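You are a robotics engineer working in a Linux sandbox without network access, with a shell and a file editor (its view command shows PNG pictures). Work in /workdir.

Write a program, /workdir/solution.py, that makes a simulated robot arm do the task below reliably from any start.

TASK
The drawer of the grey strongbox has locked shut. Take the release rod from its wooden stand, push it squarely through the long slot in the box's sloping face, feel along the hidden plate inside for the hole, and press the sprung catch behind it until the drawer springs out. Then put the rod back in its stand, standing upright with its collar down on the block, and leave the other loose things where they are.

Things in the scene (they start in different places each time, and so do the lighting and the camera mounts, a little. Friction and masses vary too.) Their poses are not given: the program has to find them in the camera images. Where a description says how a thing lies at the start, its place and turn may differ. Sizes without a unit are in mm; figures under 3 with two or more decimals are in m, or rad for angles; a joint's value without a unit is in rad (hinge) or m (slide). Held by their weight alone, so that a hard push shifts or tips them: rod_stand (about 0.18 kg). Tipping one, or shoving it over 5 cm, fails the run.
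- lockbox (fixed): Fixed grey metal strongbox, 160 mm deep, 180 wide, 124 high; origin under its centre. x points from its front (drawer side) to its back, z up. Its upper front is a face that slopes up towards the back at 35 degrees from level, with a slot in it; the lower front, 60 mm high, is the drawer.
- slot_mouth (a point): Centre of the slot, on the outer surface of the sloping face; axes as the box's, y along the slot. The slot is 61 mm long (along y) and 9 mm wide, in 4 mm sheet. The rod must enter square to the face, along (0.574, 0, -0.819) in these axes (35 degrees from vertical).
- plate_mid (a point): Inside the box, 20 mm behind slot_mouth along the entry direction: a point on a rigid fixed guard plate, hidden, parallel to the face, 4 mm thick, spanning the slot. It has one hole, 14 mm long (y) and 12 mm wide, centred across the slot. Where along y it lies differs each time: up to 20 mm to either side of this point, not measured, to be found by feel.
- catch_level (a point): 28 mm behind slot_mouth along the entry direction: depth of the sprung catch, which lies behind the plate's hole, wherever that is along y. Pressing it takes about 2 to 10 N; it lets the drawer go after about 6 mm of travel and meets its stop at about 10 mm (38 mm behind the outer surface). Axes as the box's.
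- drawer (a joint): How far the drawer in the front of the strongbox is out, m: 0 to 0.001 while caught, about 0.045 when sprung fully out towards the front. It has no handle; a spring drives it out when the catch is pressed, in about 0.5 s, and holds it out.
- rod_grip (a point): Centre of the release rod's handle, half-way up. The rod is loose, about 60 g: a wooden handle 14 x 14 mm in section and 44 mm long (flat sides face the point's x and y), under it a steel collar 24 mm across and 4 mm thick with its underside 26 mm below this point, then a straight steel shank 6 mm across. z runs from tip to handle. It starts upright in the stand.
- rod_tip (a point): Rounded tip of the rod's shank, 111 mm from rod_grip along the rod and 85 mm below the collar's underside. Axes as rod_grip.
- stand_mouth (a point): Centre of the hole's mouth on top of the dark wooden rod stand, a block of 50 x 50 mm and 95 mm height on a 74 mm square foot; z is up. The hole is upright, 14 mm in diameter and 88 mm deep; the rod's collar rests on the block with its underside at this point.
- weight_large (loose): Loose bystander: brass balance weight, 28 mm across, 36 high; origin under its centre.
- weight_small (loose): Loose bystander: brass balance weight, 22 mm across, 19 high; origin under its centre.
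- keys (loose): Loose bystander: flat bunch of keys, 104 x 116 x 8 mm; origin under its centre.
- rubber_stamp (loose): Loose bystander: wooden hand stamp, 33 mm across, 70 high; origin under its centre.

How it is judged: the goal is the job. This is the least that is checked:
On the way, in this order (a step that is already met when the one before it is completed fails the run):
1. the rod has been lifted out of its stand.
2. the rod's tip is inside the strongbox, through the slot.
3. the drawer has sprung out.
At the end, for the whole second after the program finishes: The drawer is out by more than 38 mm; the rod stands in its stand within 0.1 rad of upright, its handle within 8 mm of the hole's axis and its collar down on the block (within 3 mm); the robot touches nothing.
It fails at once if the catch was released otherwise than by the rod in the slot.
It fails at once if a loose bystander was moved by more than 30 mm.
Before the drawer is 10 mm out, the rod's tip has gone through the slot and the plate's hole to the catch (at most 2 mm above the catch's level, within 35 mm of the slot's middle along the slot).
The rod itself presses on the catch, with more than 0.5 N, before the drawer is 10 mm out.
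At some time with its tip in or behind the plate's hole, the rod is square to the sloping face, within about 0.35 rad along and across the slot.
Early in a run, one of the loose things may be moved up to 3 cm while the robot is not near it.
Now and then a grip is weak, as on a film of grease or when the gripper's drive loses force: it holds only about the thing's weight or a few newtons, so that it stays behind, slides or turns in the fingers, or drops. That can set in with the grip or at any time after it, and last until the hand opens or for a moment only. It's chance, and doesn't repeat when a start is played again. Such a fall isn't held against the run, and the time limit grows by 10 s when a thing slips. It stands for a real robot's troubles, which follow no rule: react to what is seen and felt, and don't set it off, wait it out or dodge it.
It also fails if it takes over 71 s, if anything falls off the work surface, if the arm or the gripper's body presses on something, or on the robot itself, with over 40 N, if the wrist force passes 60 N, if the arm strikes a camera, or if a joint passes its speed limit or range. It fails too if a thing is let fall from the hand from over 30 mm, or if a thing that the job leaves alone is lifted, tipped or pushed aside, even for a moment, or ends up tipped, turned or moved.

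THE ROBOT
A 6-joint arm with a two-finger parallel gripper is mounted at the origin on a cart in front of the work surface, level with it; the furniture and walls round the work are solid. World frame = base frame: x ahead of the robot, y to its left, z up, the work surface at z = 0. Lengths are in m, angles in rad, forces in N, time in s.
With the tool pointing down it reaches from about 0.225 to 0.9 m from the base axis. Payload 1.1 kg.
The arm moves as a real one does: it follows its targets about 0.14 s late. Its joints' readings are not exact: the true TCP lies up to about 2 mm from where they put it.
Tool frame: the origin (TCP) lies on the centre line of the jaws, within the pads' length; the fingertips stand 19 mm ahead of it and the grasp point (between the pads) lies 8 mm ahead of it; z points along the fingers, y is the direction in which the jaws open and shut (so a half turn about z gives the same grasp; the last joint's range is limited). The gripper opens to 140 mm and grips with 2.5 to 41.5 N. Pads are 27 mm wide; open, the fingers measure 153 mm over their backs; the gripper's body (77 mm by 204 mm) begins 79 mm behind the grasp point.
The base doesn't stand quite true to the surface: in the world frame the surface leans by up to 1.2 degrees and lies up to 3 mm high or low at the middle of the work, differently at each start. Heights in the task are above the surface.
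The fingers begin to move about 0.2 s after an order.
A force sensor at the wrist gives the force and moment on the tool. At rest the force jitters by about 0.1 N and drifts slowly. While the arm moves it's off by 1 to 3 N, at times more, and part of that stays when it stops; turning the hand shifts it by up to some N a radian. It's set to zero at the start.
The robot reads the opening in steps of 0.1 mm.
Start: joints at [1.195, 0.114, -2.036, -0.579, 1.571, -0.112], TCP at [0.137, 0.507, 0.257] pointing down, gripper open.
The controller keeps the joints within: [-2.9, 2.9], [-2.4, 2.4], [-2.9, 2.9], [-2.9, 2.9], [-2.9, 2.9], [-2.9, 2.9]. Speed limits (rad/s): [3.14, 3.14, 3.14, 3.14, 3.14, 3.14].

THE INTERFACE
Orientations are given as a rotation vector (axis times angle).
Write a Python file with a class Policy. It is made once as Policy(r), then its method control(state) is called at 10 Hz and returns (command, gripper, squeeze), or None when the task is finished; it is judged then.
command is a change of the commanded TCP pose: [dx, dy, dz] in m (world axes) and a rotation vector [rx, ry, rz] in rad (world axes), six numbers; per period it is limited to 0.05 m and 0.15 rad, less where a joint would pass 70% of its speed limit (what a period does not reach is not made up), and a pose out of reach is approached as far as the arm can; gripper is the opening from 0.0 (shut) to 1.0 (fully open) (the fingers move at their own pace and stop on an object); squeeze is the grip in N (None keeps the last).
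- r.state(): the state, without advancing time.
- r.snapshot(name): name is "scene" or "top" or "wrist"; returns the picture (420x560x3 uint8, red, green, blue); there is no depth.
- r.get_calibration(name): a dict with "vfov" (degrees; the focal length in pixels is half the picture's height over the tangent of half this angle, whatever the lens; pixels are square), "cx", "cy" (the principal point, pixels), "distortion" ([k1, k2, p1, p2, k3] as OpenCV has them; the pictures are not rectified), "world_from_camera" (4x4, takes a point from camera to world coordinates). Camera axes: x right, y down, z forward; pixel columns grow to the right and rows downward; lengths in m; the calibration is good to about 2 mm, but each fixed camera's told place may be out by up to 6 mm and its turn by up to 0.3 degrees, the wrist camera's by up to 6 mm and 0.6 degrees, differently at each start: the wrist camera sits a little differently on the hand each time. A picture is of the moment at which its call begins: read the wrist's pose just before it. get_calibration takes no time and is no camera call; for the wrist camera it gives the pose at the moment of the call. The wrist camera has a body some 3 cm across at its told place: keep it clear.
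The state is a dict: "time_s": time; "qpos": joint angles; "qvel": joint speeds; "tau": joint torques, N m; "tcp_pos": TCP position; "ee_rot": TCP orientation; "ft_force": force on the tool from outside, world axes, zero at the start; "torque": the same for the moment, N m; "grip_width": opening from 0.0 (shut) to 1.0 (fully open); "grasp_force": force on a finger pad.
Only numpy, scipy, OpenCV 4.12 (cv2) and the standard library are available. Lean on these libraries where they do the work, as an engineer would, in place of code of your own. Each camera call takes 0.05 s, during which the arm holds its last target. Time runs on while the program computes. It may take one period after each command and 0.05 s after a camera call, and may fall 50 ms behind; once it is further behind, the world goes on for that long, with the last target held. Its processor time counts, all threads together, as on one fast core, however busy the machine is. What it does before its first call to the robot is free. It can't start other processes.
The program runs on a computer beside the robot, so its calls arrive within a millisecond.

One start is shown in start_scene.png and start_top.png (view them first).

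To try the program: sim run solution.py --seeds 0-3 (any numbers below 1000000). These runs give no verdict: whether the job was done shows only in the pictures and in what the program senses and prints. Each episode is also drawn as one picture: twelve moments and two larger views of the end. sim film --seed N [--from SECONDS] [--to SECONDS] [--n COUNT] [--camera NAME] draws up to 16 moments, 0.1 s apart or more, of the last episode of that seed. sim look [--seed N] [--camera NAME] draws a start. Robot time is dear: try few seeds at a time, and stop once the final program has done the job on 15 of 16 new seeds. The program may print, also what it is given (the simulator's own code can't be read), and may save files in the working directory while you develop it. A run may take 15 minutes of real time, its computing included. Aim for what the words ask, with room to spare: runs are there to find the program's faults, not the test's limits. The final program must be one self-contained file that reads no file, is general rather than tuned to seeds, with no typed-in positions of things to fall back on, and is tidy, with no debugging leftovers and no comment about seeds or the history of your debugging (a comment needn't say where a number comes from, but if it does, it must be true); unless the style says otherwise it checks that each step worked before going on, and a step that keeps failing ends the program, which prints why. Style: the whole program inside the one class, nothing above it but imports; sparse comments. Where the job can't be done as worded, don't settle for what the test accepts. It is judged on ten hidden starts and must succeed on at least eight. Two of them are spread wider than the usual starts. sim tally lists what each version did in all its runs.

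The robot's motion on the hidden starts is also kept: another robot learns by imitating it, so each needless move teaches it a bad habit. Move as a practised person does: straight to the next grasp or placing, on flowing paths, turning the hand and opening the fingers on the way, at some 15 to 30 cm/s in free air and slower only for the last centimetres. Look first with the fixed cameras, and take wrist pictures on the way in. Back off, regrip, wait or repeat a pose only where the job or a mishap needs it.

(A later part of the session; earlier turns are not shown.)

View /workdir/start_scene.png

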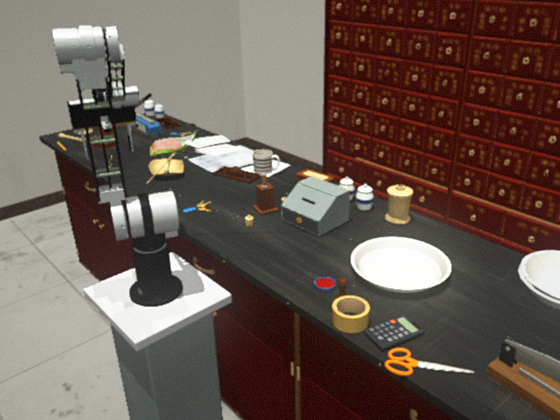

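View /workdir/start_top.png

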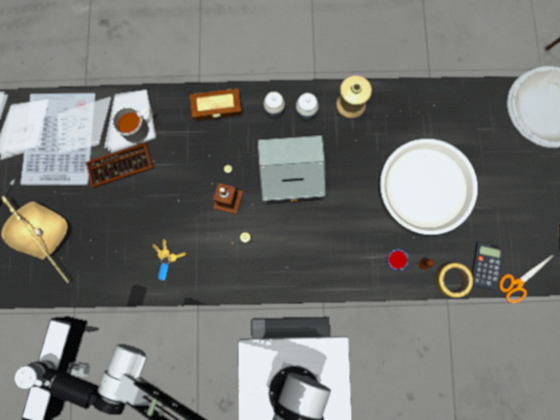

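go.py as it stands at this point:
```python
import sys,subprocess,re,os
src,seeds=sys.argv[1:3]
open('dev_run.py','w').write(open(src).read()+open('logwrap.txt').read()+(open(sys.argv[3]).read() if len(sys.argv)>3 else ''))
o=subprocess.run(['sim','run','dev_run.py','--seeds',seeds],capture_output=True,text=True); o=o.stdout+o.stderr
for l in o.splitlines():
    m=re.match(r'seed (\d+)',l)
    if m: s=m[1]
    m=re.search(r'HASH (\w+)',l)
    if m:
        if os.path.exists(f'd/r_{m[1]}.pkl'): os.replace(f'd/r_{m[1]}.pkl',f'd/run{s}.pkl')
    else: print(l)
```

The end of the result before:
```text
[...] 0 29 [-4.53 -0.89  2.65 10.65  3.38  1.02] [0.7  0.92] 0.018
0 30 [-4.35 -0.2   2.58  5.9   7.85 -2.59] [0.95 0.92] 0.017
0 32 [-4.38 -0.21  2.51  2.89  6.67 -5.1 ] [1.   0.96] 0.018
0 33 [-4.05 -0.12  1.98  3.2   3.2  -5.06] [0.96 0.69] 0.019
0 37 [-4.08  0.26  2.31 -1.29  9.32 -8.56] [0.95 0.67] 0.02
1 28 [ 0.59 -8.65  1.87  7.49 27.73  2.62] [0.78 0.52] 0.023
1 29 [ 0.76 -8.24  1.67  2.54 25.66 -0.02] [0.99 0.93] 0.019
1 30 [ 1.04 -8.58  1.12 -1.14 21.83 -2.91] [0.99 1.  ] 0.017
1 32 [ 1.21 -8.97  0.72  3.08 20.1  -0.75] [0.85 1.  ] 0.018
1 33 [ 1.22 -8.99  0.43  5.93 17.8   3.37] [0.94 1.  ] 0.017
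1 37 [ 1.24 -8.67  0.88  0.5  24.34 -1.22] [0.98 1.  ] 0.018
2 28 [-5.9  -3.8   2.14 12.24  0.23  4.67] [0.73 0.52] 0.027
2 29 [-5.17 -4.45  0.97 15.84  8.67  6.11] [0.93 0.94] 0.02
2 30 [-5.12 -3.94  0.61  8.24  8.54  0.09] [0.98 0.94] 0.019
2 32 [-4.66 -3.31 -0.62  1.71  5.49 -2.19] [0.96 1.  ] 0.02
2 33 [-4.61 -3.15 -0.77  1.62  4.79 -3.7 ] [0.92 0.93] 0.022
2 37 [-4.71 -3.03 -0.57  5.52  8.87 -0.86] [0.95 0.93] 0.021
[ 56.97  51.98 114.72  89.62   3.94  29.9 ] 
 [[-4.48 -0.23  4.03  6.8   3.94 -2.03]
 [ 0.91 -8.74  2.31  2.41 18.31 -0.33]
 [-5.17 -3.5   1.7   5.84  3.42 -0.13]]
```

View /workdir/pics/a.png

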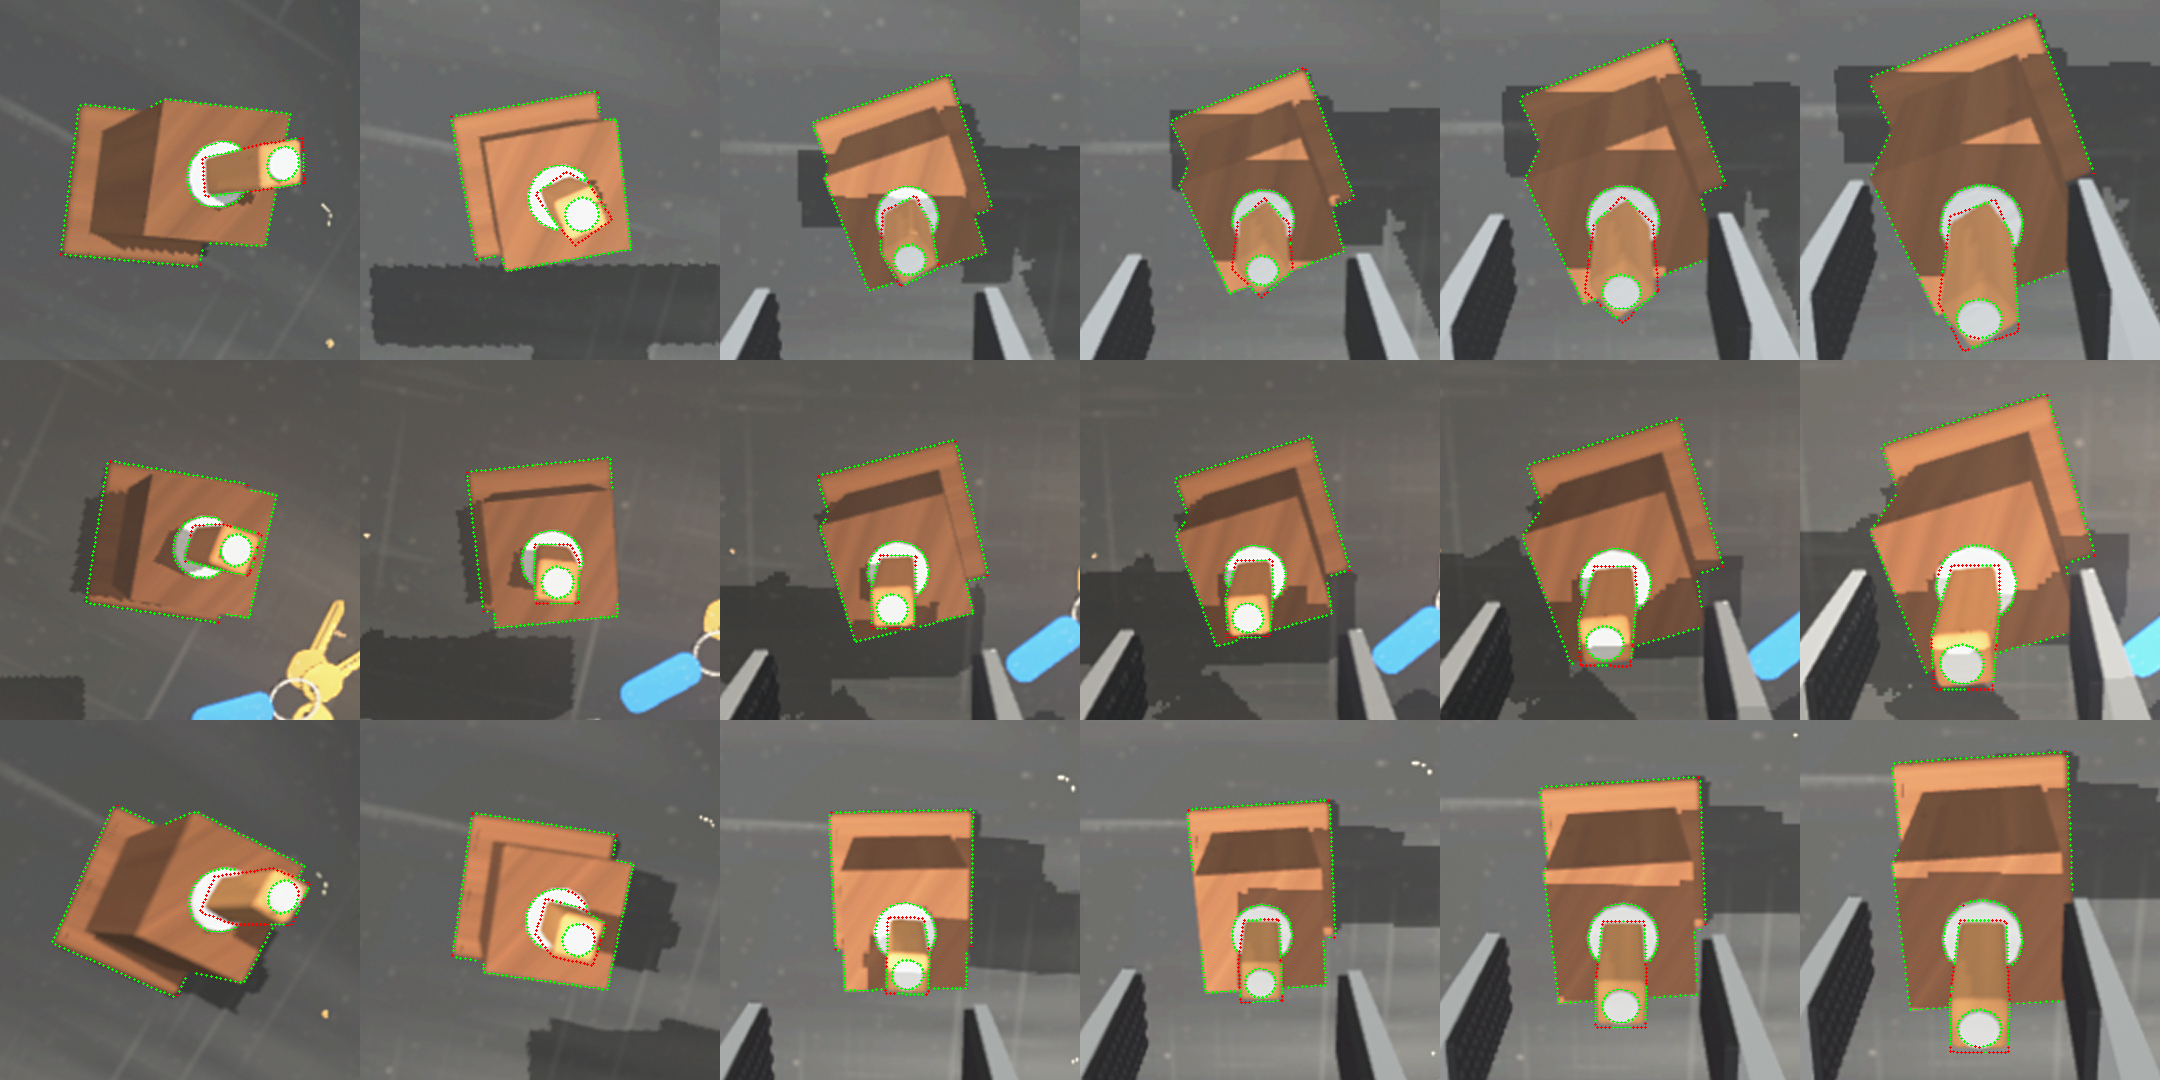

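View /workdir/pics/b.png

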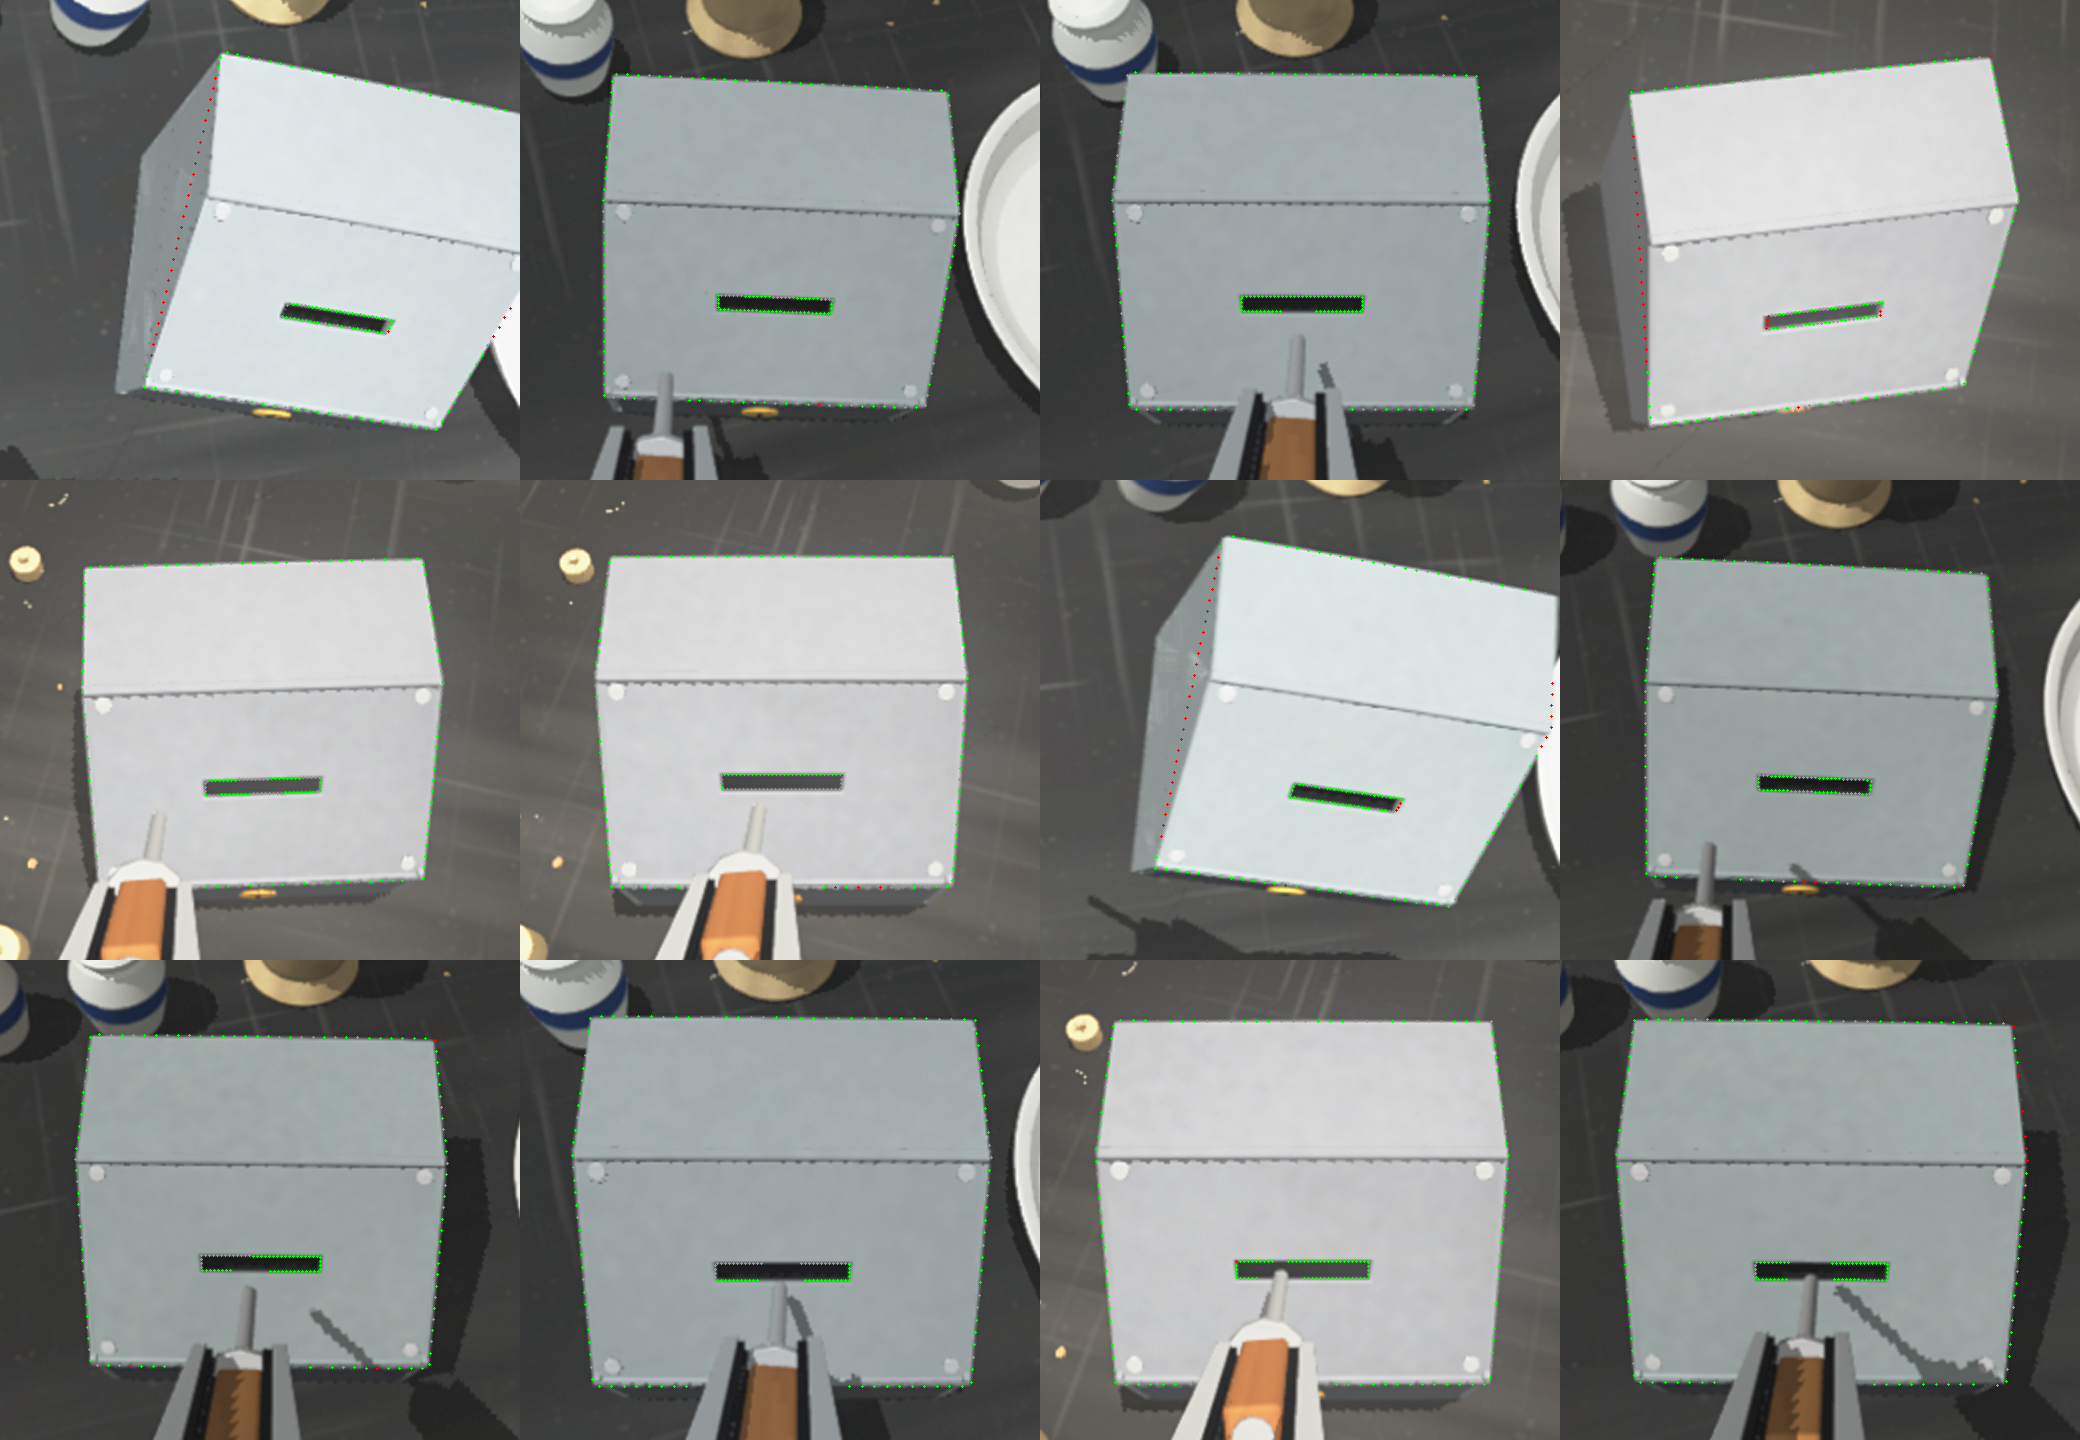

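```bash
cd /workdir; cat > solution.py <<'E'
import cv2
import numpy as np
from numpy.linalg import inv, norm
from scipy.optimize import least_squares
from scipy.spatial.transform import Rotation


class Policy:
    """Opens the strongbox with the release rod and puts the rod back.

    Poses are 4x4 matrices whose z axis points the way the rod is pushed. The rod's
    origin is its tip; the stand's and the slot's are their mouths.
    """

    SLOPE = np.radians(35)
    SHANK = 0.085
    TCP_TO_TIP = 0.110
    STAND_HEIGHT = 0.095
    SLOT_HEIGHT = 0.094
    CARRY_HEIGHT = 0.150
    PLATE = 0.020
    CATCH_STOP = 0.038
    SWEEP = 0.018
    JAWS = 0.140

    class Failure(Exception):
        pass

    def __init__(self, r):
        cv2.setNumThreads(1)
        self.r = r
        self.sense(r.state())
        self.cmd = self.goal = self.hand
        self.legs = []
        self.opening = self.JAWS
        self.mount = np.eye(4)
        self.held = None
        self.job = self.run()

    def control(self, state):
        self.sense(state)
        try:
            next(self.job)
        except StopIteration:
            return None
        except self.Failure as why:
            print("Stopped:", why)
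            return None
        last, self.cmd = self.cmd, self.advance()
        return self.change(last, self.cmd), self.opening / self.JAWS, 35.0

    def sense(self, state):
        self.state = state
        self.hand = self.pose(state["tcp_pos"], state["ee_rot"])
        self.force = np.array(state["ft_force"])
        self.gap = state["grip_width"] * self.JAWS

    def say(self, *a):
        print(f"{self.state['time_s']:.1f}", *[np.round(x, 2) if not isinstance(x, str) else x for x in a])

    # The job

    def run(self):
        self.survey()
        yield from self.approach_rod()
        yield from self.grip()
        yield from self.lift()
        yield from self.carry_to_slot()
        yield from self.enter_slot()
        yield from self.feel_for_hole()
        yield from self.press_catch()
        yield from self.withdraw()
        yield from self.put_back()
        yield from self.let_go()

    def survey(self):
        top, scene, wrist = [self.look(name) for name in ("top", "scene", "wrist")]
        self.stand = self.spot_stand(top, scene)
        self.slot = self.spot_slot(top)
        self.calibrate_mount(wrist)

    def approach_rod(self):
        hover = self.stand[:3, 3] + [0, 0, 0.105]
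        self.aim(self.facing_down(hover, self.yaw(self.slot) + 0.5))
        self.opening = 0.05
        seen = False
        for _ in range(4):
            yield from self.until(lambda: self.in_sight(self.stand) or not self.legs)
            view = self.look()
            seen = self.measure_stand(view, search=True)
            yield
            if seen:
                break
        if not seen:
            raise self.Failure("the wrist camera does not find the stand")
        self.measure_standing_rod(view)
        self.aim(self.hand_on(self.rod, back=0.08), least=self.left())
        yield from self.follow(0.6)
        self.aim(self.hand_on(self.rod), least=1.2)
        yield from self.follow(0.5)
        view = self.look()
        if self.measure_stand(view):
            self.measure_standing_rod(view, near=self.yaw(self.rod))
            self.aim(self.hand_on(self.rod), least=0.5)
        yield from self.follow()

    def grip(self):
        self.opening = 0.0
        yield from self.until(lambda: self.gap < 0.015, 1.5)
        yield
        self.held = inv(self.hand) @ self.rod
        self.say('held', self.held[:3, 3] * 1e3, self.gap * 1e3)
        self.held = self.pose(self.held[:3, 3] * [1, 0, 1])

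    def lift(self):
        rise = self.SHANK + self.CARRY_HEIGHT - self.STAND_HEIGHT
        self.aim(self.goal @ self.pose([0, 0, -rise]), least=1.0)
        yield from self.follow(0.3)
        self.measure_held_rod(self.look())

    def carry_to_slot(self):
        self.side = np.sign(self.apply(inv(self.slot), self.hand[:3, 3])[1])
        y = self.side * self.SWEEP
        self.aim(self.hand_for(self.slot, [0, y, -0.07]))
        for _ in range(3):
            yield
        self.measure_held_rod(self.look())
        yield from self.follow(1.2)
        self.measure_held_rod(self.look())
        yield from self.follow(0.4)
        self.aim(self.hand_for(self.slot, [0, y, -0.008]), least=1.0)
        for left in (0.5, 0.1):
            yield from self.follow(left)
            view = self.look()
            self.measure_slot(view)
            self.measure_held_rod(view)
            self.aim(self.hand_for(self.slot, [0, y, -0.008]), least=0.2)
        yield from self.follow()
        self.target = np.array([0, y, -0.008])

    def enter_slot(self):
        self.zero = self.force
        free = []
        while True:
            tip, push = self.touch(self.slot)
            if tip[2] < -0.002:
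                free.append(self.force)
                self.zero = np.mean(free, axis=0)
                self.target[0] -= 0.3 * tip[0]
            if push[2] > 2.5 or tip[2] > self.PLATE + 0.005:
                break
            self.target[2] += 0.003 if self.target[2] < self.PLATE - 0.004 else 0.001
            yield from self.steer(self.slot)
        self.say('plate', tip * 1e3, push)

    def feel_for_hole(self):
        level = self.touch(self.slot)[0][2]
        while True:
            tip, push = self.touch(self.slot)
            self.say('feel', self.target * 1e3, tip * 1e3, push)
            if tip[2] > min(level + 0.003, self.PLATE + 0.005):
                break
            if self.side * tip[1] < -0.022:
                raise self.Failure("no hole")
            self.target[2] += np.clip(0.0002 * (4 - push[2]), -0.001, 0.001)
            if push[2] > 1.2:
                self.target[1] -= self.side * 0.0015
            yield from self.steer(self.slot)

    def press_catch(self):
        self.look()
        while True:
            tip, push = self.touch(self.slot)
            self.say('press', self.target * 1e3, tip * 1e3, push)
            if push[2] > 14 or tip[2] > 0.042:
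                break
            self.target[2] += 0.001
            yield from self.steer(self.slot)

    def withdraw(self):
        self.look()
        self.aim(self.goal @ self.pose([0, 0, -0.07 - self.target[2]]), least=1.0)
        yield from self.follow(0.4)
        self.look()
        self.look('scene')

    def put_back(self):
        def above(height):
            return self.hand_for(self.turned(self.stand, self.yaw(self.slot)), [0, 0, -height])
        self.aim(above(self.CARRY_HEIGHT - self.STAND_HEIGHT))
        yield from self.follow(1.3)
        self.measure_held_rod(self.look())
        yield from self.follow(0.3)
        self.aim(above(0.012), least=0.7)
        yield from self.follow(0.3)
        view = self.look()
        self.measure_stand(view)
        self.measure_held_rod(view)
        self.aim(above(0.012), least=0.3)
        yield from self.follow(0.1)
        self.aim(above(0.006 - self.SHANK), least=1.4)
        yield from self.follow()
        self.zero = self.force
        socket = self.turned(self.stand, self.yaw(self.slot))
        self.target = np.array([0, 0, self.SHANK - 0.006])
        while True:
            tip, push = self.touch(socket)
            self.say('seat', self.target * 1e3, tip * 1e3, push)
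            if push[2] > 2.5 or tip[2] > 0.092:
                break
            self.target[2] += 0.001
            yield from self.steer(socket)

    def let_go(self):
        self.opening = 0.05
        yield from self.until(lambda: self.gap > 0.02, 1.0)
        self.held = None
        self.aim(self.goal @ self.pose([0, 0, -0.075]), least=0.7)
        yield from self.follow()
        yield
        view = self.look()
        self.measure_stand(view)
        self.measure_standing_rod(view)

    # Motion: overlapping smooth legs that add up to self.goal

    def aim(self, goal, least=0.1, speed=0.2):
        delta = self.change(self.goal, goal)
        seconds = max(least, 0.1, norm(delta[:3]) / speed, norm(delta[3:]) / 0.8)
        ticks = round(seconds * 10)
        to_go = (1 + np.cos(np.pi * np.arange(1, ticks + 1) / ticks)) / 2
        self.legs.append(list(np.outer(to_go, delta)))
        self.goal = goal

    def advance(self):
        T = self.goal.copy()
        for leg in reversed(self.legs):
            rest = leg.pop(0)
            T[:3, 3] -= rest[:3]
            T[:3, :3] = cv2.Rodrigues(-rest[3:])[0] @ T[:3, :3]
        self.legs = [leg for leg in self.legs if leg]
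        return T

    def left(self):
        return max(map(len, self.legs), default=0) / 10

    def follow(self, left=0.0):
        while self.left() > left:
            yield

    def until(self, done, seconds=6.0):
        for _ in range(round(seconds * 10)):
            if done():
                return True
            yield
        return done()

    def steer(self, frame):
        self.aim(self.hand_for(frame, self.target))
        yield

    def touch(self, frame):
        """The tip's place, and the force it exerts, in the given frame."""
        return (inv(frame) @ self.hand @ self.held)[:3, 3], (self.zero - self.force) @ frame[:3, :3]

    def hand_on(self, rod, back=0.0):
        return rod @ self.pose([0, 0, -self.TCP_TO_TIP - back])

    def hand_for(self, frame, tip):
        return frame @ self.pose(tip) @ inv(self.held)

    # Geometry

    @staticmethod
    def pose(place=(0, 0, 0), turn=(0, 0, 0)):
        T = np.eye(4)
        T[:3, :3] = cv2.Rodrigues(np.array(turn, float))[0]
        T[:3, 3] = place
        return T

    @staticmethod
    def apply(T, points):
        return np.asarray(points) @ T[:3, :3].T + T[:3, 3]

    @staticmethod
    def change(A, B):
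        return np.r_[B[:3, 3] - A[:3, 3], Rotation.from_matrix(B[:3, :3] @ A[:3, :3].T).as_rotvec()]

    @staticmethod
    def yaw(T):
        return np.arctan2(T[0, 1], -T[1, 1])

    def facing_down(self, place, yaw, pitch=0.0):
        return self.pose(place, [0, 0, yaw]) @ np.diag([1, -1, -1, 1]) @ self.pose(turn=[0, pitch, 0])

    def turned(self, T, yaw):
        return T @ self.pose(turn=[0, 0, self.yaw(T) - yaw])

    # Models: lists of convex parts (corners, channel that is high inside, parts in front)

    @staticmethod
    def brick(xs, ys, zs):
        return np.array([(x, y, z) for x in xs for y in ys for z in zs])

    def post(self, half, *zs):
        return self.brick((-half, half), (-half, half), zs)

    @staticmethod
    def drum(radius, *zs):
        a = np.tile(np.arange(16) * np.pi / 8, len(zs))
        return np.column_stack([radius * np.cos(a), radius * np.sin(a), np.repeat(zs, 16)])

    def pad_model(self):
        pad = self.brick((-0.012, 0.012), self.gap / 2 + np.array([0.0001, 0.0027]), (-0.0373, 0.0169))
        return {side: (pad * [1, side, 1], "dark", ()) for side in (1, -1)}

    def stand_model(self):
        return {"foot": (self.post(0.0367, 0.0865, 0.095), "wood", ("block",)),
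                "block": (self.post(0.025, 0, 0.0865), "wood", ("foot",))}

    def rod_model(self):
        flats = self.brick((-0.0068, 0.0068), (-0.0056, 0.0056), (-0.0915, -0.131))
        handle = np.vstack([flats, flats[:, [1, 0, 2]], self.post(0.0056, -0.0895, -0.1328)])
        shank = np.vstack([self.drum(0.003, -self.SHANK, -0.003), self.drum(0.0026, -0.0015)])
        return {"cap": (self.drum(0.0052, -0.1333), "steel", ()),
                "handle": (handle, "wood", ()),
                "collar": (self.drum(0.012, -0.089, -self.SHANK), "steel", ("handle",)),
                "shank": (shank, "any", ("collar",))}

    def box_model(self):
        profile = [(-0.0564, 0), (0.0525, 0), (0.1116, 0.0414)]
        lid = np.array([(x, y, z) for x, z in profile for y in (-0.0897, 0.0897)])
        # The slot's near wall is lit, so the dark patch ends at the sheet's inner side.
        slot = np.vstack([self.brick([0.0045], (-0.03, 0.03), [0]),
                          self.brick([-0.0045], (-0.0305, 0.0305), [0.004])])
        return {"lid": (lid, "light", ()), "slot": (slot, "dark", ())}

    def fingers(self):
        y = self.gap / 2
        finger = np.vstack([self.brick((-0.0135, 0.0135), (y, y + 0.007), [0.019]),
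                            self.brick((-0.016, 0.016), (y, y + 0.016), [-0.07])])
        return [self.apply(self.hand, finger * [1, side, 1]) for side in (1, -1)]

    def solids(self, model, T):
        return [self.apply(T, part[0]) for part in model.values()]

    # Finding things

    def spot_stand(self, top, scene):
        step = 0.004
        X, Y = np.mgrid[0.2:0.9:step, -0.7:0.7:step]

        def ring(view, image, z, inner, outer):
            n = int(outer / step)
            radius = np.hypot(*np.mgrid[-n:n + 1, -n:n + 1]) * step
            kernel = (radius >= inner) & (radius <= outer)
            level = self.sample(image, self.project(view, np.dstack([X, Y, np.full_like(X, z)])))
            return cv2.filter2D(level, -1, kernel / kernel.sum())

        def brown(view):
            r, g, b = cv2.split(cv2.GaussianBlur(view["rgb"], (3, 3), 0))
            return np.float32((r > 1.22 * g + 3) & (g > 0.85 * b - 3) & (r < 3.5 * g + 20))

        wood = brown(top)
        collar = np.clip(top["rgb"][..., 2] / 60 - 0.7, 0, 1)
        score = (ring(top, wood, 0.095, 0.016, 0.024) + ring(top, wood, 0.008, 0.024, 0.035)
                 - 2 * ring(top, wood, 0.03, 0.062, 0.08) + 2 * ring(top, collar, 0.1, 0, 0.01)
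                 + ring(scene, brown(scene), 0.05, 0, 0.016))
        best = score.argmax()
        if score.flat[best] < 2.5:
            raise self.Failure("the stand is not to be seen")
        return self.facing_down([X.flat[best], Y.flat[best], self.STAND_HEIGHT], 0)

    def spot_slot(self, top):
        grey = top["rgb"].mean(axis=2)
        filled = cv2.morphologyEx(grey, cv2.MORPH_CLOSE, np.ones((9, 9)))
        streaks = np.uint8((grey < 0.7 * filled) & (filled - grey > 20))
        _, labels, stats, _ = cv2.connectedComponentsWithStats(streaks)
        U, V = np.mgrid[-0.03:0.031:0.002, -0.07:0.071:0.002]
        face = np.dstack([U, V, 0 * U])
        template = cv2.GaussianBlur(np.float32((abs(U) > 0.0045) | (abs(V) > 0.0305)), (0, 0), 1.3)
        best, slot = 0.75, None
        for i in np.flatnonzero((stats[:, 4] > 20) & (stats[:, 4] < 200)):
            x, y, w, h = stats[i, :4]
            pixels = np.argwhere(labels[y:y + h, x:x + w] == i)[:, ::-1] + [x, y]
            points = self.on_level(top, pixels, self.SLOT_HEIGHT)
            centre = points.mean(axis=0)
            across = np.linalg.svd(points - centre, full_matrices=False)[2][1]
            across *= np.sign(across @ centre)
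            T = self.facing_down(centre, np.arctan2(across[1], across[0]), self.SLOPE)
            patch = self.sample(grey, self.project(top, self.apply(T, face)))
            match = cv2.matchTemplate(patch, template, cv2.TM_CCOEFF_NORMED).item()
            if match > best:
                best, slot = match, T
        if slot is None:
            raise self.Failure("the strongbox's slot is not to be seen")
        return slot

    def calibrate_mount(self, view):
        """The finger pads show where the camera really sits on the hand."""
        T, share = self.fit(view, self.pad_model(), self.hand, [0.004] * 3 + [0.006] * 3, roam=22)
        if min(share.values()) < 0.4:
            raise self.Failure("the wrist camera does not see the finger pads")
        self.mount = inv(view["T"]) @ self.hand @ inv(T) @ view["T"]
        self.say('mount', self.mount[:3, 3] * 1e3, list(share.values()))

    def measure_stand(self, view, search=False):
        model, guess = self.stand_model(), self.stand
        rod = guess @ self.pose([0, 0, self.SHANK]) if self.held is None else self.hand @ self.held
        cover = self.fingers() + self.solids(self.rod_model(), rod)
        if search:
            guess = self.search(view, model, [self.turned(guess, a) for a in np.arange(-3, 3) * np.pi / 12], 54)
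        T, share = self.fit(view, model, guess, [0.02, 0.02, 0.005, 0.012, 0.012, 0.2], cover, roam=16)
        self.say('stand', T[:3, 3] * 1e3, self.yaw(T), list(share.values()))
        if min(share.values()) < 0.5:
            return False
        self.stand = T
        return True

    def measure_standing_rod(self, view, near=None):
        near = self.yaw(self.slot) + 0.3 if near is None else near
        model = self.rod_model()
        del model["shank"]
        seated = self.stand @ self.pose([0, 0, self.SHANK])
        T, share = self.fit(view, {**model, "handle": (self.drum(0.009, -0.089, -0.133), None, ())}, seated,
                            [0.003, 0.003, 0.0003, 0.002, 0.002, 0.001], self.fingers(), roam=6)
        turns = [self.turned(T, near + a) for a in np.linspace(-np.pi / 4, np.pi / 4, 19)]
        self.rod = self.search(view, {"handle": model["handle"]}, turns)
        self.say('rod', (inv(seated) @ T)[:3, 3] * 1e3, self.yaw(self.rod), list(share.values()))
        return min(share.values()) > 0.5

    def measure_slot(self, view):
        cover = self.fingers() + self.solids(self.rod_model(), self.hand @ self.held)
        T, share = self.fit(view, self.box_model(), self.slot, [0.01, 0.01, 0.01, 0.02, 0.015, 0.03], cover, roam=16)
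        self.say('slot', T[:3, 3] * 1e3, (inv(self.slot) @ T)[:3, 3] * 1e3, list(share.values()))
        if min(share.values()) < 0.5:
            return False
        self.slot = T
        return True

    def measure_held_rod(self, view):
        model = self.rod_model()
        model["collar"] = (model["collar"][0], "any", ("handle",))
        T, share = self.fit(view, model, self.hand @ self.held, [0.001, 0.0005, 0.001, 0.005, 0.02, 0.01],
                            self.fingers(), pivot=-0.11, reaches=(3, 2))
        held = inv(self.hand) @ T
        self.say('held', self.change(np.eye(4), held) * 1e3, list(share.values()))
        self.held = held

    # Pictures

    def camera(self, name):
        c = self.r.get_calibration(name)
        f = 210 / np.tan(np.radians(c["vfov"]) / 2)
        T = np.array(c["world_from_camera"])
        return {"K": np.array([[f, 0, c["cx"]], [0, f, c["cy"]], [0, 0, 1]]),
                "lens": np.array(c["distortion"], float), "T": T @ self.mount if name == "wrist" else T}

    def look(self, name="wrist"):
        self.sense(self.r.state())
        view = self.camera(name)
        rgb = np.float32(self.r.snapshot(name))
        r, g, b = cv2.split(rgb)
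        wood, light = 3 * (r - b) / (r + b + 20), np.sqrt((r + g + b) / 48)
        view.update(rgb=rgb, wood=wood, steel=-wood, light=light, dark=-light)
        return view

    def in_sight(self, T):
        u, v = self.project(self.camera("wrist"), T[:3, 3])
        return 130 < u < 430 and 80 < v < 260

    @staticmethod
    def project(view, points):
        p = (points - view["T"][:3, 3]) @ view["T"][:3, :3]
        z = np.maximum(p[..., 2], 0.001)
        x, y = p[..., 0] / z, p[..., 1] / z
        k1, k2, p1, p2, k3 = view["lens"]
        r2 = np.minimum(x * x + y * y, 2)
        scale = 1 + r2 * (k1 + r2 * (k2 + r2 * k3)) + 2 * (p1 * y + p2 * x)
        return np.stack([x * scale + p2 * r2, y * scale + p1 * r2], -1) * view["K"][0, 0] + view["K"][:2, 2]

    @staticmethod
    def on_level(view, pixels, z):
        xy = cv2.undistortPoints(np.array(pixels, float).reshape(-1, 1, 2), view["K"], view["lens"])[:, 0]
        rays = np.c_[xy, np.ones(len(xy))] @ view["T"][:3, :3].T
        return view["T"][:3, 3] + rays * (z - view["T"][2, 3]) / rays[:, 2:]

    @staticmethod
    def sample(image, pixels):
        return cv2.remap(image, np.float32(pixels), None, cv2.INTER_LINEAR, borderMode=cv2.BORDER_REPLICATE)

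    def contrast(self, view, channel, pixels, normals):
        if channel == "any":
            return np.hypot(*[self.contrast(view, c, pixels, normals) for c in ("light", "wood")])
        return self.sample(view[channel], pixels - normals) - self.sample(view[channel], pixels + normals)

    def outline(self, view, model, T, cover=()):
        """For each part: visible silhouette points, their pixels and outward normals."""
        corners = {name: np.float32(self.project(view, self.apply(T, part[0]))) for name, part in model.items()}
        cover = [np.float32(self.project(view, solid)) for solid in cover]
        for name, (solid, channel, in_front) in model.items():
            if channel is None:
                continue
            hull = cv2.convexHull(corners[name], returnPoints=False)[:, 0]
            hull = np.r_[hull, hull[0]]
            sides = np.diff(corners[name][hull], axis=0)
            lengths = norm(sides, axis=1) + 1e-9
            ends = np.r_[0, np.cumsum(lengths)]
            along = np.arange(0.5, ends[-1], max(2, ends[-1] / 120))
            i = np.searchsorted(ends, along) - 1
            points = np.column_stack([np.interp(along, ends, axis) for axis in solid[hull].T])
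            pixels = self.project(view, self.apply(T, points))
            normals = sides[i, ::-1] * [1, -1] / lengths[i, None]
            hidden = np.ones((420, 560), np.uint8)
            hidden[3:365, 3:-3] = 0
            for other in cover + [corners[n] for n in in_front if n in corners]:
                polygon = np.int32(cv2.convexHull(other).round())
                cv2.fillConvexPoly(hidden, polygon, 1)
                cv2.polylines(hidden, [polygon], True, 1, 2)
            shown = self.sample(hidden, pixels.round()[None])[0] == 0
            if shown.any():
                yield name, points[shown], np.float32(pixels[shown]), np.float32(normals[shown])

    def search(self, view, model, poses, roam=0, cover=()):
        """The pose whose silhouette matches best, after a shift of up to roam pixels."""
        step = 3 if roam > 30 else 2 if roam else 1
        shifts = np.float32(np.mgrid[-roam:roam + 1:step, -roam:roam + 1:step].reshape(2, -1).T)
        found = []
        for T in poses:
            score = np.zeros(len(shifts))
            for name, _, pixels, normals in self.outline(view, model, T, cover):
                edge = self.contrast(view, model[name][1], pixels[::step, None] + shifts, step * normals[::step, None])
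                score += np.tanh(edge / 0.5).sum(axis=0)
            found.append((score.max(), shifts[score.argmax()], T))
        _, shift, T = max(found, key=lambda f: f[0])
        depth = self.apply(inv(view["T"]), np.vstack(self.solids(model, T)))[:, 2].mean()
        return self.pose(view["T"][:3, :2] @ shift * depth / view["K"][0, 0]) @ T

    def fit(self, view, model, T, spread, cover=(), roam=0, pivot=0.0, reaches=(6, 3, 2)):
        """Pulls a model's silhouette onto the picture's edges; gives the pose and each part's matched share."""
        if roam:
            T = self.search(view, model, [T], roam, cover)
        before, after = T @ self.pose([0, 0, pivot]), self.pose([0, 0, -pivot])
        x, share = np.zeros(6), {name: 0.0 for name, part in model.items() if part[1]}

        def moved(x):
            return before @ self.pose(x[:3], x[3:]) @ after

        def miss(x):
            return ((self.project(view, self.apply(moved(x), points)) - edges) * normals).sum(axis=1)

        def cost(x):
            e = miss(x) * 4 / reach
            return np.concatenate([weights * reach / 4 * np.sign(e) * np.sqrt(np.log1p(e * e)), x / spread])

        for reach in reaches:
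            rows = [([name] * len(p), p, n, *self.nearest_edges(view, model[name][1], uv, n, reach))
                    for name, p, uv, n in self.outline(view, model, moved(x), cover)]
            if not rows:
                return T, share
            names, points, normals, edges, weights = map(np.concatenate, zip(*rows))
            x = least_squares(cost, x, x_scale=spread, method="lm", ftol=1e-3, max_nfev=40).x
        matched = (abs(miss(x)) < 1) & (weights > 0.3)
        share.update({name: matched[names == name].mean() for name in set(names.tolist())})
        return moved(x), share

    def nearest_edges(self, view, channel, pixels, normals, reach):
        offsets = np.arange(-reach - 0.5, reach + 0.6, 0.5)
        edge = self.contrast(view, channel, pixels[:, None] + normals[:, None] * offsets[:, None], normals[:, None])
        inner = edge[:, 1:-1]
        peaks = np.minimum(inner, 0.5) * ((inner >= edge[:, :-2]) & (inner > edge[:, 2:]))
        j = (peaks * np.exp(-0.5 * (offsets[1:-1] / reach) ** 2)).argmax(axis=1) + 1
        a, b, c = [edge[np.arange(len(j)), j + k] for k in (-1, 0, 1)]
        shift = offsets[j] + 0.25 * np.clip((a - c) / np.minimum(a - 2 * b + c, -1e-6), -1, 1)
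        return pixels + normals * shift[:, None], np.clip((b - 0.06) / 0.15, 0, 1) * (peaks.max(axis=1) > 0)
E
python3 go.py solution.py 0-1
```

```text
seed 0: ran (18.95 s)
  peaks (forces smoothed over 0.04 s; joint_speed as a share of its limit): {'wrist_N': 22.93, 'joint_speed': 0.3}
  printed:
    0.1 mount [-3.08 -4.39  0.2 ] [0.98 1.  ]
    1.8 stand [578.49 332.66 102.75] 0.37 [0.97 0.95]
    1.9 rod [-0.09  0.24 -0.05] 0.61 [1. 1.]
    2.7 stand [578.98 333.75 103.19] 0.37 [0.97 1.  ]
    2.7 rod [-0.65 -0.01 -0.06] 0.61 [1. 1.]
    3.9 held [ -1.07   0.29 111.13] 13.85
    4.5 held [  0.61   0.44 111.05  -3.23   9.3   -0.18] [0.93 0.87 0.45 1.  ]
    4.9 held [  0.82   0.5  110.75  -3.8    9.37  -0.  ] [0.96 0.91 0.   1.  ]
    5.5 held [  0.43   0.43 110.6   -3.08   5.86   0.35] [0.93 0.91 0.55 1.  ]
    6.9 slot [ 596.26 -131.7    95.15] [-2.76  1.63 -3.33] [0.98 1.  ]
    6.9 held [  1.22   0.68 110.21  -5.34  10.42   0.68] [0.93 0.87 0.45 0.56]
    7.3 slot [ 596.52 -131.57   94.83] [-0.01 -0.2   0.38] [0.98 1.  ]
    7.3 held [  1.45   0.62 109.97  -5.01  11.09   0.98] [0.93 0.87 0.18 0.51]
    9.5 plate [ -0.42 -18.74  25.08] [ 0.22 -0.43 -0.04]
    9.5 feel [ -1.11 -18.    27.  ] [ -0.42 -18.74  25.08] [ 0.22 -0.43 -0.04]
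    9.5 press [ -1.11 -18.    27.  ] [ -0.42 -18.74  25.08] [ 0.22 -0.43 -0.04]
    9.7 press [ -1.11 -18.    28.  ] [ -0.48 -18.74  26.36] [-0.16 -0.68  0.01]
    9.8 press [ -1.11 -18.    29.  ] [ -0.38 -18.74  27.09] [ 0.05 -0.74  0.02]
    9.8 press [ -1.11 -18.    30.  ] [ -0.21 -18.74  27.94] [ 0.15 -0.4   3.29]
    9.9 press [ -1.11 -18.    31.  ] [ -0.11 -18.76  28.68] [ 0.7  -0.44  4.87]
    10.1 press [ -1.11 -18.    32.  ] [ -0.13 -18.76  29.74] [ 0.83 -0.34  4.61]
    10.2 press [ -1.11 -18.    33.  ] [ -0.05 -18.76  30.76] [ 1.09 -0.16  7.22]
    10.2 press [ -1.11 -18.    34.  ] [ 2.000e-02 -1.877e+01  3.169e+01] [ 0.95 -0.32  4.78]
    10.3 press [ -1.11 -18.    35.  ] [ -0.22 -18.77  33.01] [-0.19 -0.57  1.4 ]
    10.4 press [ -1.11 -18.    36.  ] [ -0.27 -18.76  34.27] [ 0.04 -0.12  2.31]
    10.6 press [ -1.11 -18.    37.  ] [ -0.31 -18.77  35.22] [-0.23 -0.17  2.52]
    10.7 press [ -1.11 -18.    38.  ] [ -0.39 -18.77  36.15] [-0.42 -0.34  2.71]
    10.8 press [ -1.11 -18.    39.  ] [ -0.43 -18.77  37.11] [-0.04 -0.47  3.06]
    10.8 press [ -1.11 -18.    40.  ] [ -0.47 -18.77  38.1 ] [ 0.21 -0.47  2.86]
    10.9 press [ -1.11 -18.    41.  ] [ -0.34 -18.78  38.98] [ 0.44 -0.35  6.09]
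    11.1 press [ -1.11 -18.    42.  ] [  0.12 -18.8   39.39] [ 1.58 -0.31 12.41]
    11.2 press [ -1.11 -18.    43.  ] [  0.57 -18.81  39.72] [ 3.14 -0.6  18.39]
    12.7 held [  0.78   0.39 109.78  -3.41   4.81   1.36] [0.92 0.87 0.36 1.  ]
    14.2 stand [577.79 333.19 103.13] 0.38 [1. 1.]
    14.2 held [  0.84   0.56 109.68  -4.2    4.     1.37] [0.92 0.91 0.55 1.  ]
    15.8 seat [ 0.  0. 79.] [ 0.17 -0.58 75.74] [0. 0. 0.]
    15.9 seat [ 0.  0. 80.] [ 0.26 -0.66 77.65] [-0.04 -0.18  0.14]
    16.0 seat [ 0.  0. 81.] [ 0.45 -0.84 78.53] [-0.   -0.11  0.53]
    16.1 seat [ 0.  0. 82.] [ 0.47 -0.87 79.5 ] [-0.27 -0.03  0.49]
    16.2 seat [ 0.  0. 83.] [ 0.41 -0.81 80.63] [-0.11 -0.4   0.1 ]
    16.3 seat [ 0.  0. 84.] [ 0.35 -0.75 81.76] [-0.2  -0.46  0.24]
    16.4 seat [ 0.  0. 85.] [ 0.32 -0.72 82.84] [ 0.31 -0.61  0.42]
    16.5 seat [ 0.  0. 86.] [ 0.69 -1.05 83.38] [ 0.53 -0.62  3.43]
    17.6 stand [577.95 333.44 102.7 ] 0.37 [0.97 1.  ]
    17.6 rod [ 0.29 -0.81 -0.04] -0.35 [1. 1.]
seed 1: ran (20.55 s)
  peaks (forces smoothed over 0.04 s; joint_speed as a share of its limit): {'wrist_N': 21.24, 'joint_speed': 0.38}
  printed:
    0.1 mount [ 3.99 -3.43 -0.27] [0.85 0.99]
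    1.1 stand [422.64 410.26  95.68] 0.3 [0.97 0.95]
    1.2 rod [-0.14 -0.05 -0.03] 0.12 [1. 1.]
    2.1 stand [421.29 412.49  96.64] 0.3 [0.97 0.96]
    2.1 rod [-0.18  0.2  -0.03] 0.12 [1. 1.]
    3.2 held [ -0.89   0.71 111.17] 13.85
    4.0 held [  0.     0.12 110.93  -1.01   4.53   0.55] [0.95 0.68 0.45 1.  ]
    4.3 held [  0.19   0.15 110.65  -1.72   4.36   0.88] [1.   0.65 0.   1.  ]
    4.8 held [ -0.14   0.19 110.5   -1.45   1.58   1.3 ] [1.   0.68 0.45 1.  ]
    6.1 slot [488.89  40.85  93.67] [0.38 9.44 0.67] [1. 1.]
    6.1 held [  0.83  -0.16 110.27   0.56   7.91   1.3 ] [0.9  0.68 0.09 0.61]
    6.5 slot [489.27  40.91  93.66] [0.31 0.04 0.22] [1. 1.]
    6.5 held [  1.19   0.58 110.17  -3.34  10.51   1.01] [0.9  0.75 0.18 0.85]
    8.4 plate [  0.26 -18.45  21.71] [0.73 0.15 9.96]
    8.4 feel [ -1.23 -18.    24.  ] [  0.26 -18.45  21.71] [0.73 0.15 9.96]
    8.5 feel [ -1.23 -16.5   23.  ] [  0.54 -18.38  21.95] [ 1.44  0.55 16.17]
    8.6 feel [ -1.23 -15.    22.  ] [  0.49 -18.27  21.9 ] [ 1.69  1.46 13.24]
    8.7 feel [ -1.23 -13.5   21.  ] [  0.08 -17.97  21.69] [0.49 2.13 6.32]
    8.8 feel [ -1.23 -12.    20.54] [ -0.25 -15.81  21.3 ] [-0.09  0.26  0.78]
    8.9 feel [ -1.23 -12.    21.18] [ -0.22 -13.72  20.84] [ 0.02 -0.14  0.15]
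    9.0 feel [ -1.23 -12.    21.95] [  0.05 -12.81  20.72] [-0.11 -0.09  0.09]
    9.1 feel [ -1.23 -12.    22.73] [ -0.17 -12.66  21.28] [-0.01 -0.04  0.77]
    9.2 feel [ -1.23 -12.    23.38] [  0.14 -12.53  21.64] [0.41 0.55 7.16]
    9.3 feel [ -1.23 -10.5   22.75] [  0.3  -12.45  21.85] [ 0.79  1.01 12.25]
    9.4 feel [-1.23 -9.   21.75] [  0.29 -12.19  21.81] [ 1.06  2.12 10.25]
    9.5 feel [-1.23 -7.5  20.75] [ -0.13 -11.29  21.6 ] [-0.26  1.85  3.92]
    9.6 feel [-1.23 -6.   20.76] [-0.55 -8.69 21.2 ] [-0.32  0.28  0.31]
    9.7 feel [-1.23 -6.   21.5 ] [-0.31 -6.97 20.81] [-0.47 -0.1   0.17]
    9.8 feel [-1.23 -6.   22.27] [-2.000e-02 -6.380e+00  2.086e+01] [-0.26 -0.02  0.53]
    9.9 feel [-1.23 -6.   22.96] [-0.11 -6.33 21.45] [0.18 0.19 2.95]
    10.0 feel [-1.23 -4.5  23.17] [ 0.14 -6.25 21.74] [0.77 0.76 8.98]
    10.1 feel [-1.23 -3.   22.17] [ 0.28 -5.99 21.84] [1.05 1.79 9.9 ]
    10.2 feel [-1.23 -1.5  21.17] [ 1.000e-02 -5.540e+00  2.176e+01] [-0.24  2.59  7.59]
    10.3 feel [-1.23 -0.   20.45] [-0.7  -2.86 21.59] [-0.45 -0.58 -0.16]
    10.4 feel [-1.23 -0.   21.29] [-0.37 -1.13 20.86] [-0.34 -0.05 -0.09]
    10.5 feel [-1.23 -0.   22.1 ] [-0.03 -0.48 20.72] [-0.39  0.01  0.1 ]
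    10.6 feel [-1.23 -0.   22.89] [-0.27 -0.42 21.38] [-0.46 -0.09 -0.26]
    10.7 feel [-1.23 -0.   23.74] [-0.26 -0.2  22.16] [-0.32 -0.06  0.17]
    10.8 feel [-1.23 -0.   24.5 ] [-0.33  0.   23.01] [-0.11  0.13  0.08]
    10.9 feel [-1.23 -0.   25.29] [-3.500e-01  2.000e-02  2.384e+01] [-0.53 -0.03  0.11]
    11.0 feel [-1.23 -0.   26.06] [-0.32 -0.14 24.63] [-0.21 -0.33  0.06]
    11.1 feel [-1.23 -0.   26.85] [-0.27 -0.31 25.41] [-0.29 -0.05  0.15]
    11.1 press [-1.23 -0.   26.85] [-0.27 -0.31 25.41] [-0.29 -0.05  0.15]
    11.2 press [-1.23 -0.   27.85] [-0.28 -0.5  26.45] [-0.31 -0.12  0.09]
    11.3 press [-1.23 -0.   28.85] [-0.16 -0.53 27.14] [-0.33 -0.02 -0.16]
    11.4 press [-1.23 -0.   29.85] [-0.18 -0.54 28.12] [-0.22 -0.34 -0.05]
    11.6 press [-1.23 -0.   30.85] [-0.22 -0.56 29.15] [-0.41 -0.25  0.23]
    11.7 press [-1.23 -0.   31.85] [ 2.000e-02 -4.900e-01  2.984e+01] [ 0.44 -0.13  4.7 ]
    11.8 press [-1.23 -0.   32.85] [-0.05 -0.51 30.81] [0.21 0.01 4.78]
    11.8 press [-1.23 -0.   33.85] [-0.05 -0.51 31.91] [ 0.41 -0.11  5.39]
    11.9 press [-1.23 -0.   34.85] [ 2.000e-02 -5.000e-01  3.285e+01] [ 0.41 -0.09  8.16]
    12.1 press [-1.23 -0.   35.85] [-1.000e-02 -5.100e-01  3.391e+01] [ 0.19 -0.16  6.9 ]
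    12.2 press [-1.23 -0.   36.85] [-0.2  -0.53 35.33] [-0.01 -0.03  2.25]
    12.2 press [-1.23 -0.   37.85] [-0.15 -0.55 36.28] [-0.4   0.12  2.57]
    12.3 press [-1.23 -0.   38.85] [-0.05 -0.54 37.2 ] [-0.53 -0.28  2.7 ]
    12.4 press [-1.23 -0.   39.85] [-0.1  -0.53 38.16] [-0.55 -0.15  3.17]
    12.6 press [-1.23 -0.   40.85] [-0.18 -0.53 39.14] [-0.56 -0.05  3.25]
    12.7 press [-1.23 -0.   41.85] [-0.24 -0.51 40.13] [-0.43  0.14  3.42]
    12.8 press [-1.23 -0.   42.85] [ 0.08 -0.44 40.71] [ 0.79  0.17 10.88]
    12.8 press [-1.23 -0.   43.85] [ 0.4  -0.38 41.08] [ 1.18  0.64 16.97]
    14.3 held [  1.2    0.21 109.99  -1.43   9.83   1.04] [0.95 0.74 0.27 0.91]
    15.8 stand [421.34 411.97  96.75] 0.3 [0.99 1.  ]
    15.8 held [  0.45   0.17 109.8   -1.48   2.05   1.14] [1.   0.74 0.45 1.  ]
    17.4 seat [ 0.  0. 79.] [ 0.51 -0.48 75.71] [0. 0. 0.]
    17.5 seat [ 0.  0. 80.] [ 0.63 -0.53 77.61] [-0.23  0.36  0.23]
    17.6 seat [ 0.  0. 81.] [ 0.87 -0.64 78.51] [-0.06  0.33  0.65]
    17.7 seat [ 0.  0. 82.] [ 0.89 -0.66 79.49] [-0.28  0.65  0.26]
    17.8 seat [ 0.  0. 83.] [ 0.81 -0.62 80.62] [0.05 0.58 0.44]
    17.9 seat [ 0.  0. 84.] [ 0.75 -0.59 81.73] [-0.33  0.59  0.45]
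    18.0 seat [ 0.  0. 85.] [ 0.71 -0.58 82.81] [-0.03  0.51  0.66]
    18.1 seat [ 0.  0. 86.] [ 0.8  -0.61 83.73] [ 0.7  -0.19  3.34]
    19.2 stand [421.52 412.24  96.99] 0.3 [0.97 1.  ]
    19.2 rod [ 0.21 -0.48 -0.03] 0.3 [1. 1.]
seed 0 drawn, picture: /workdir/pics/film_17_0.png
seed 1 drawn, picture: /workdir/pics/film_17_1.png
2 run
```

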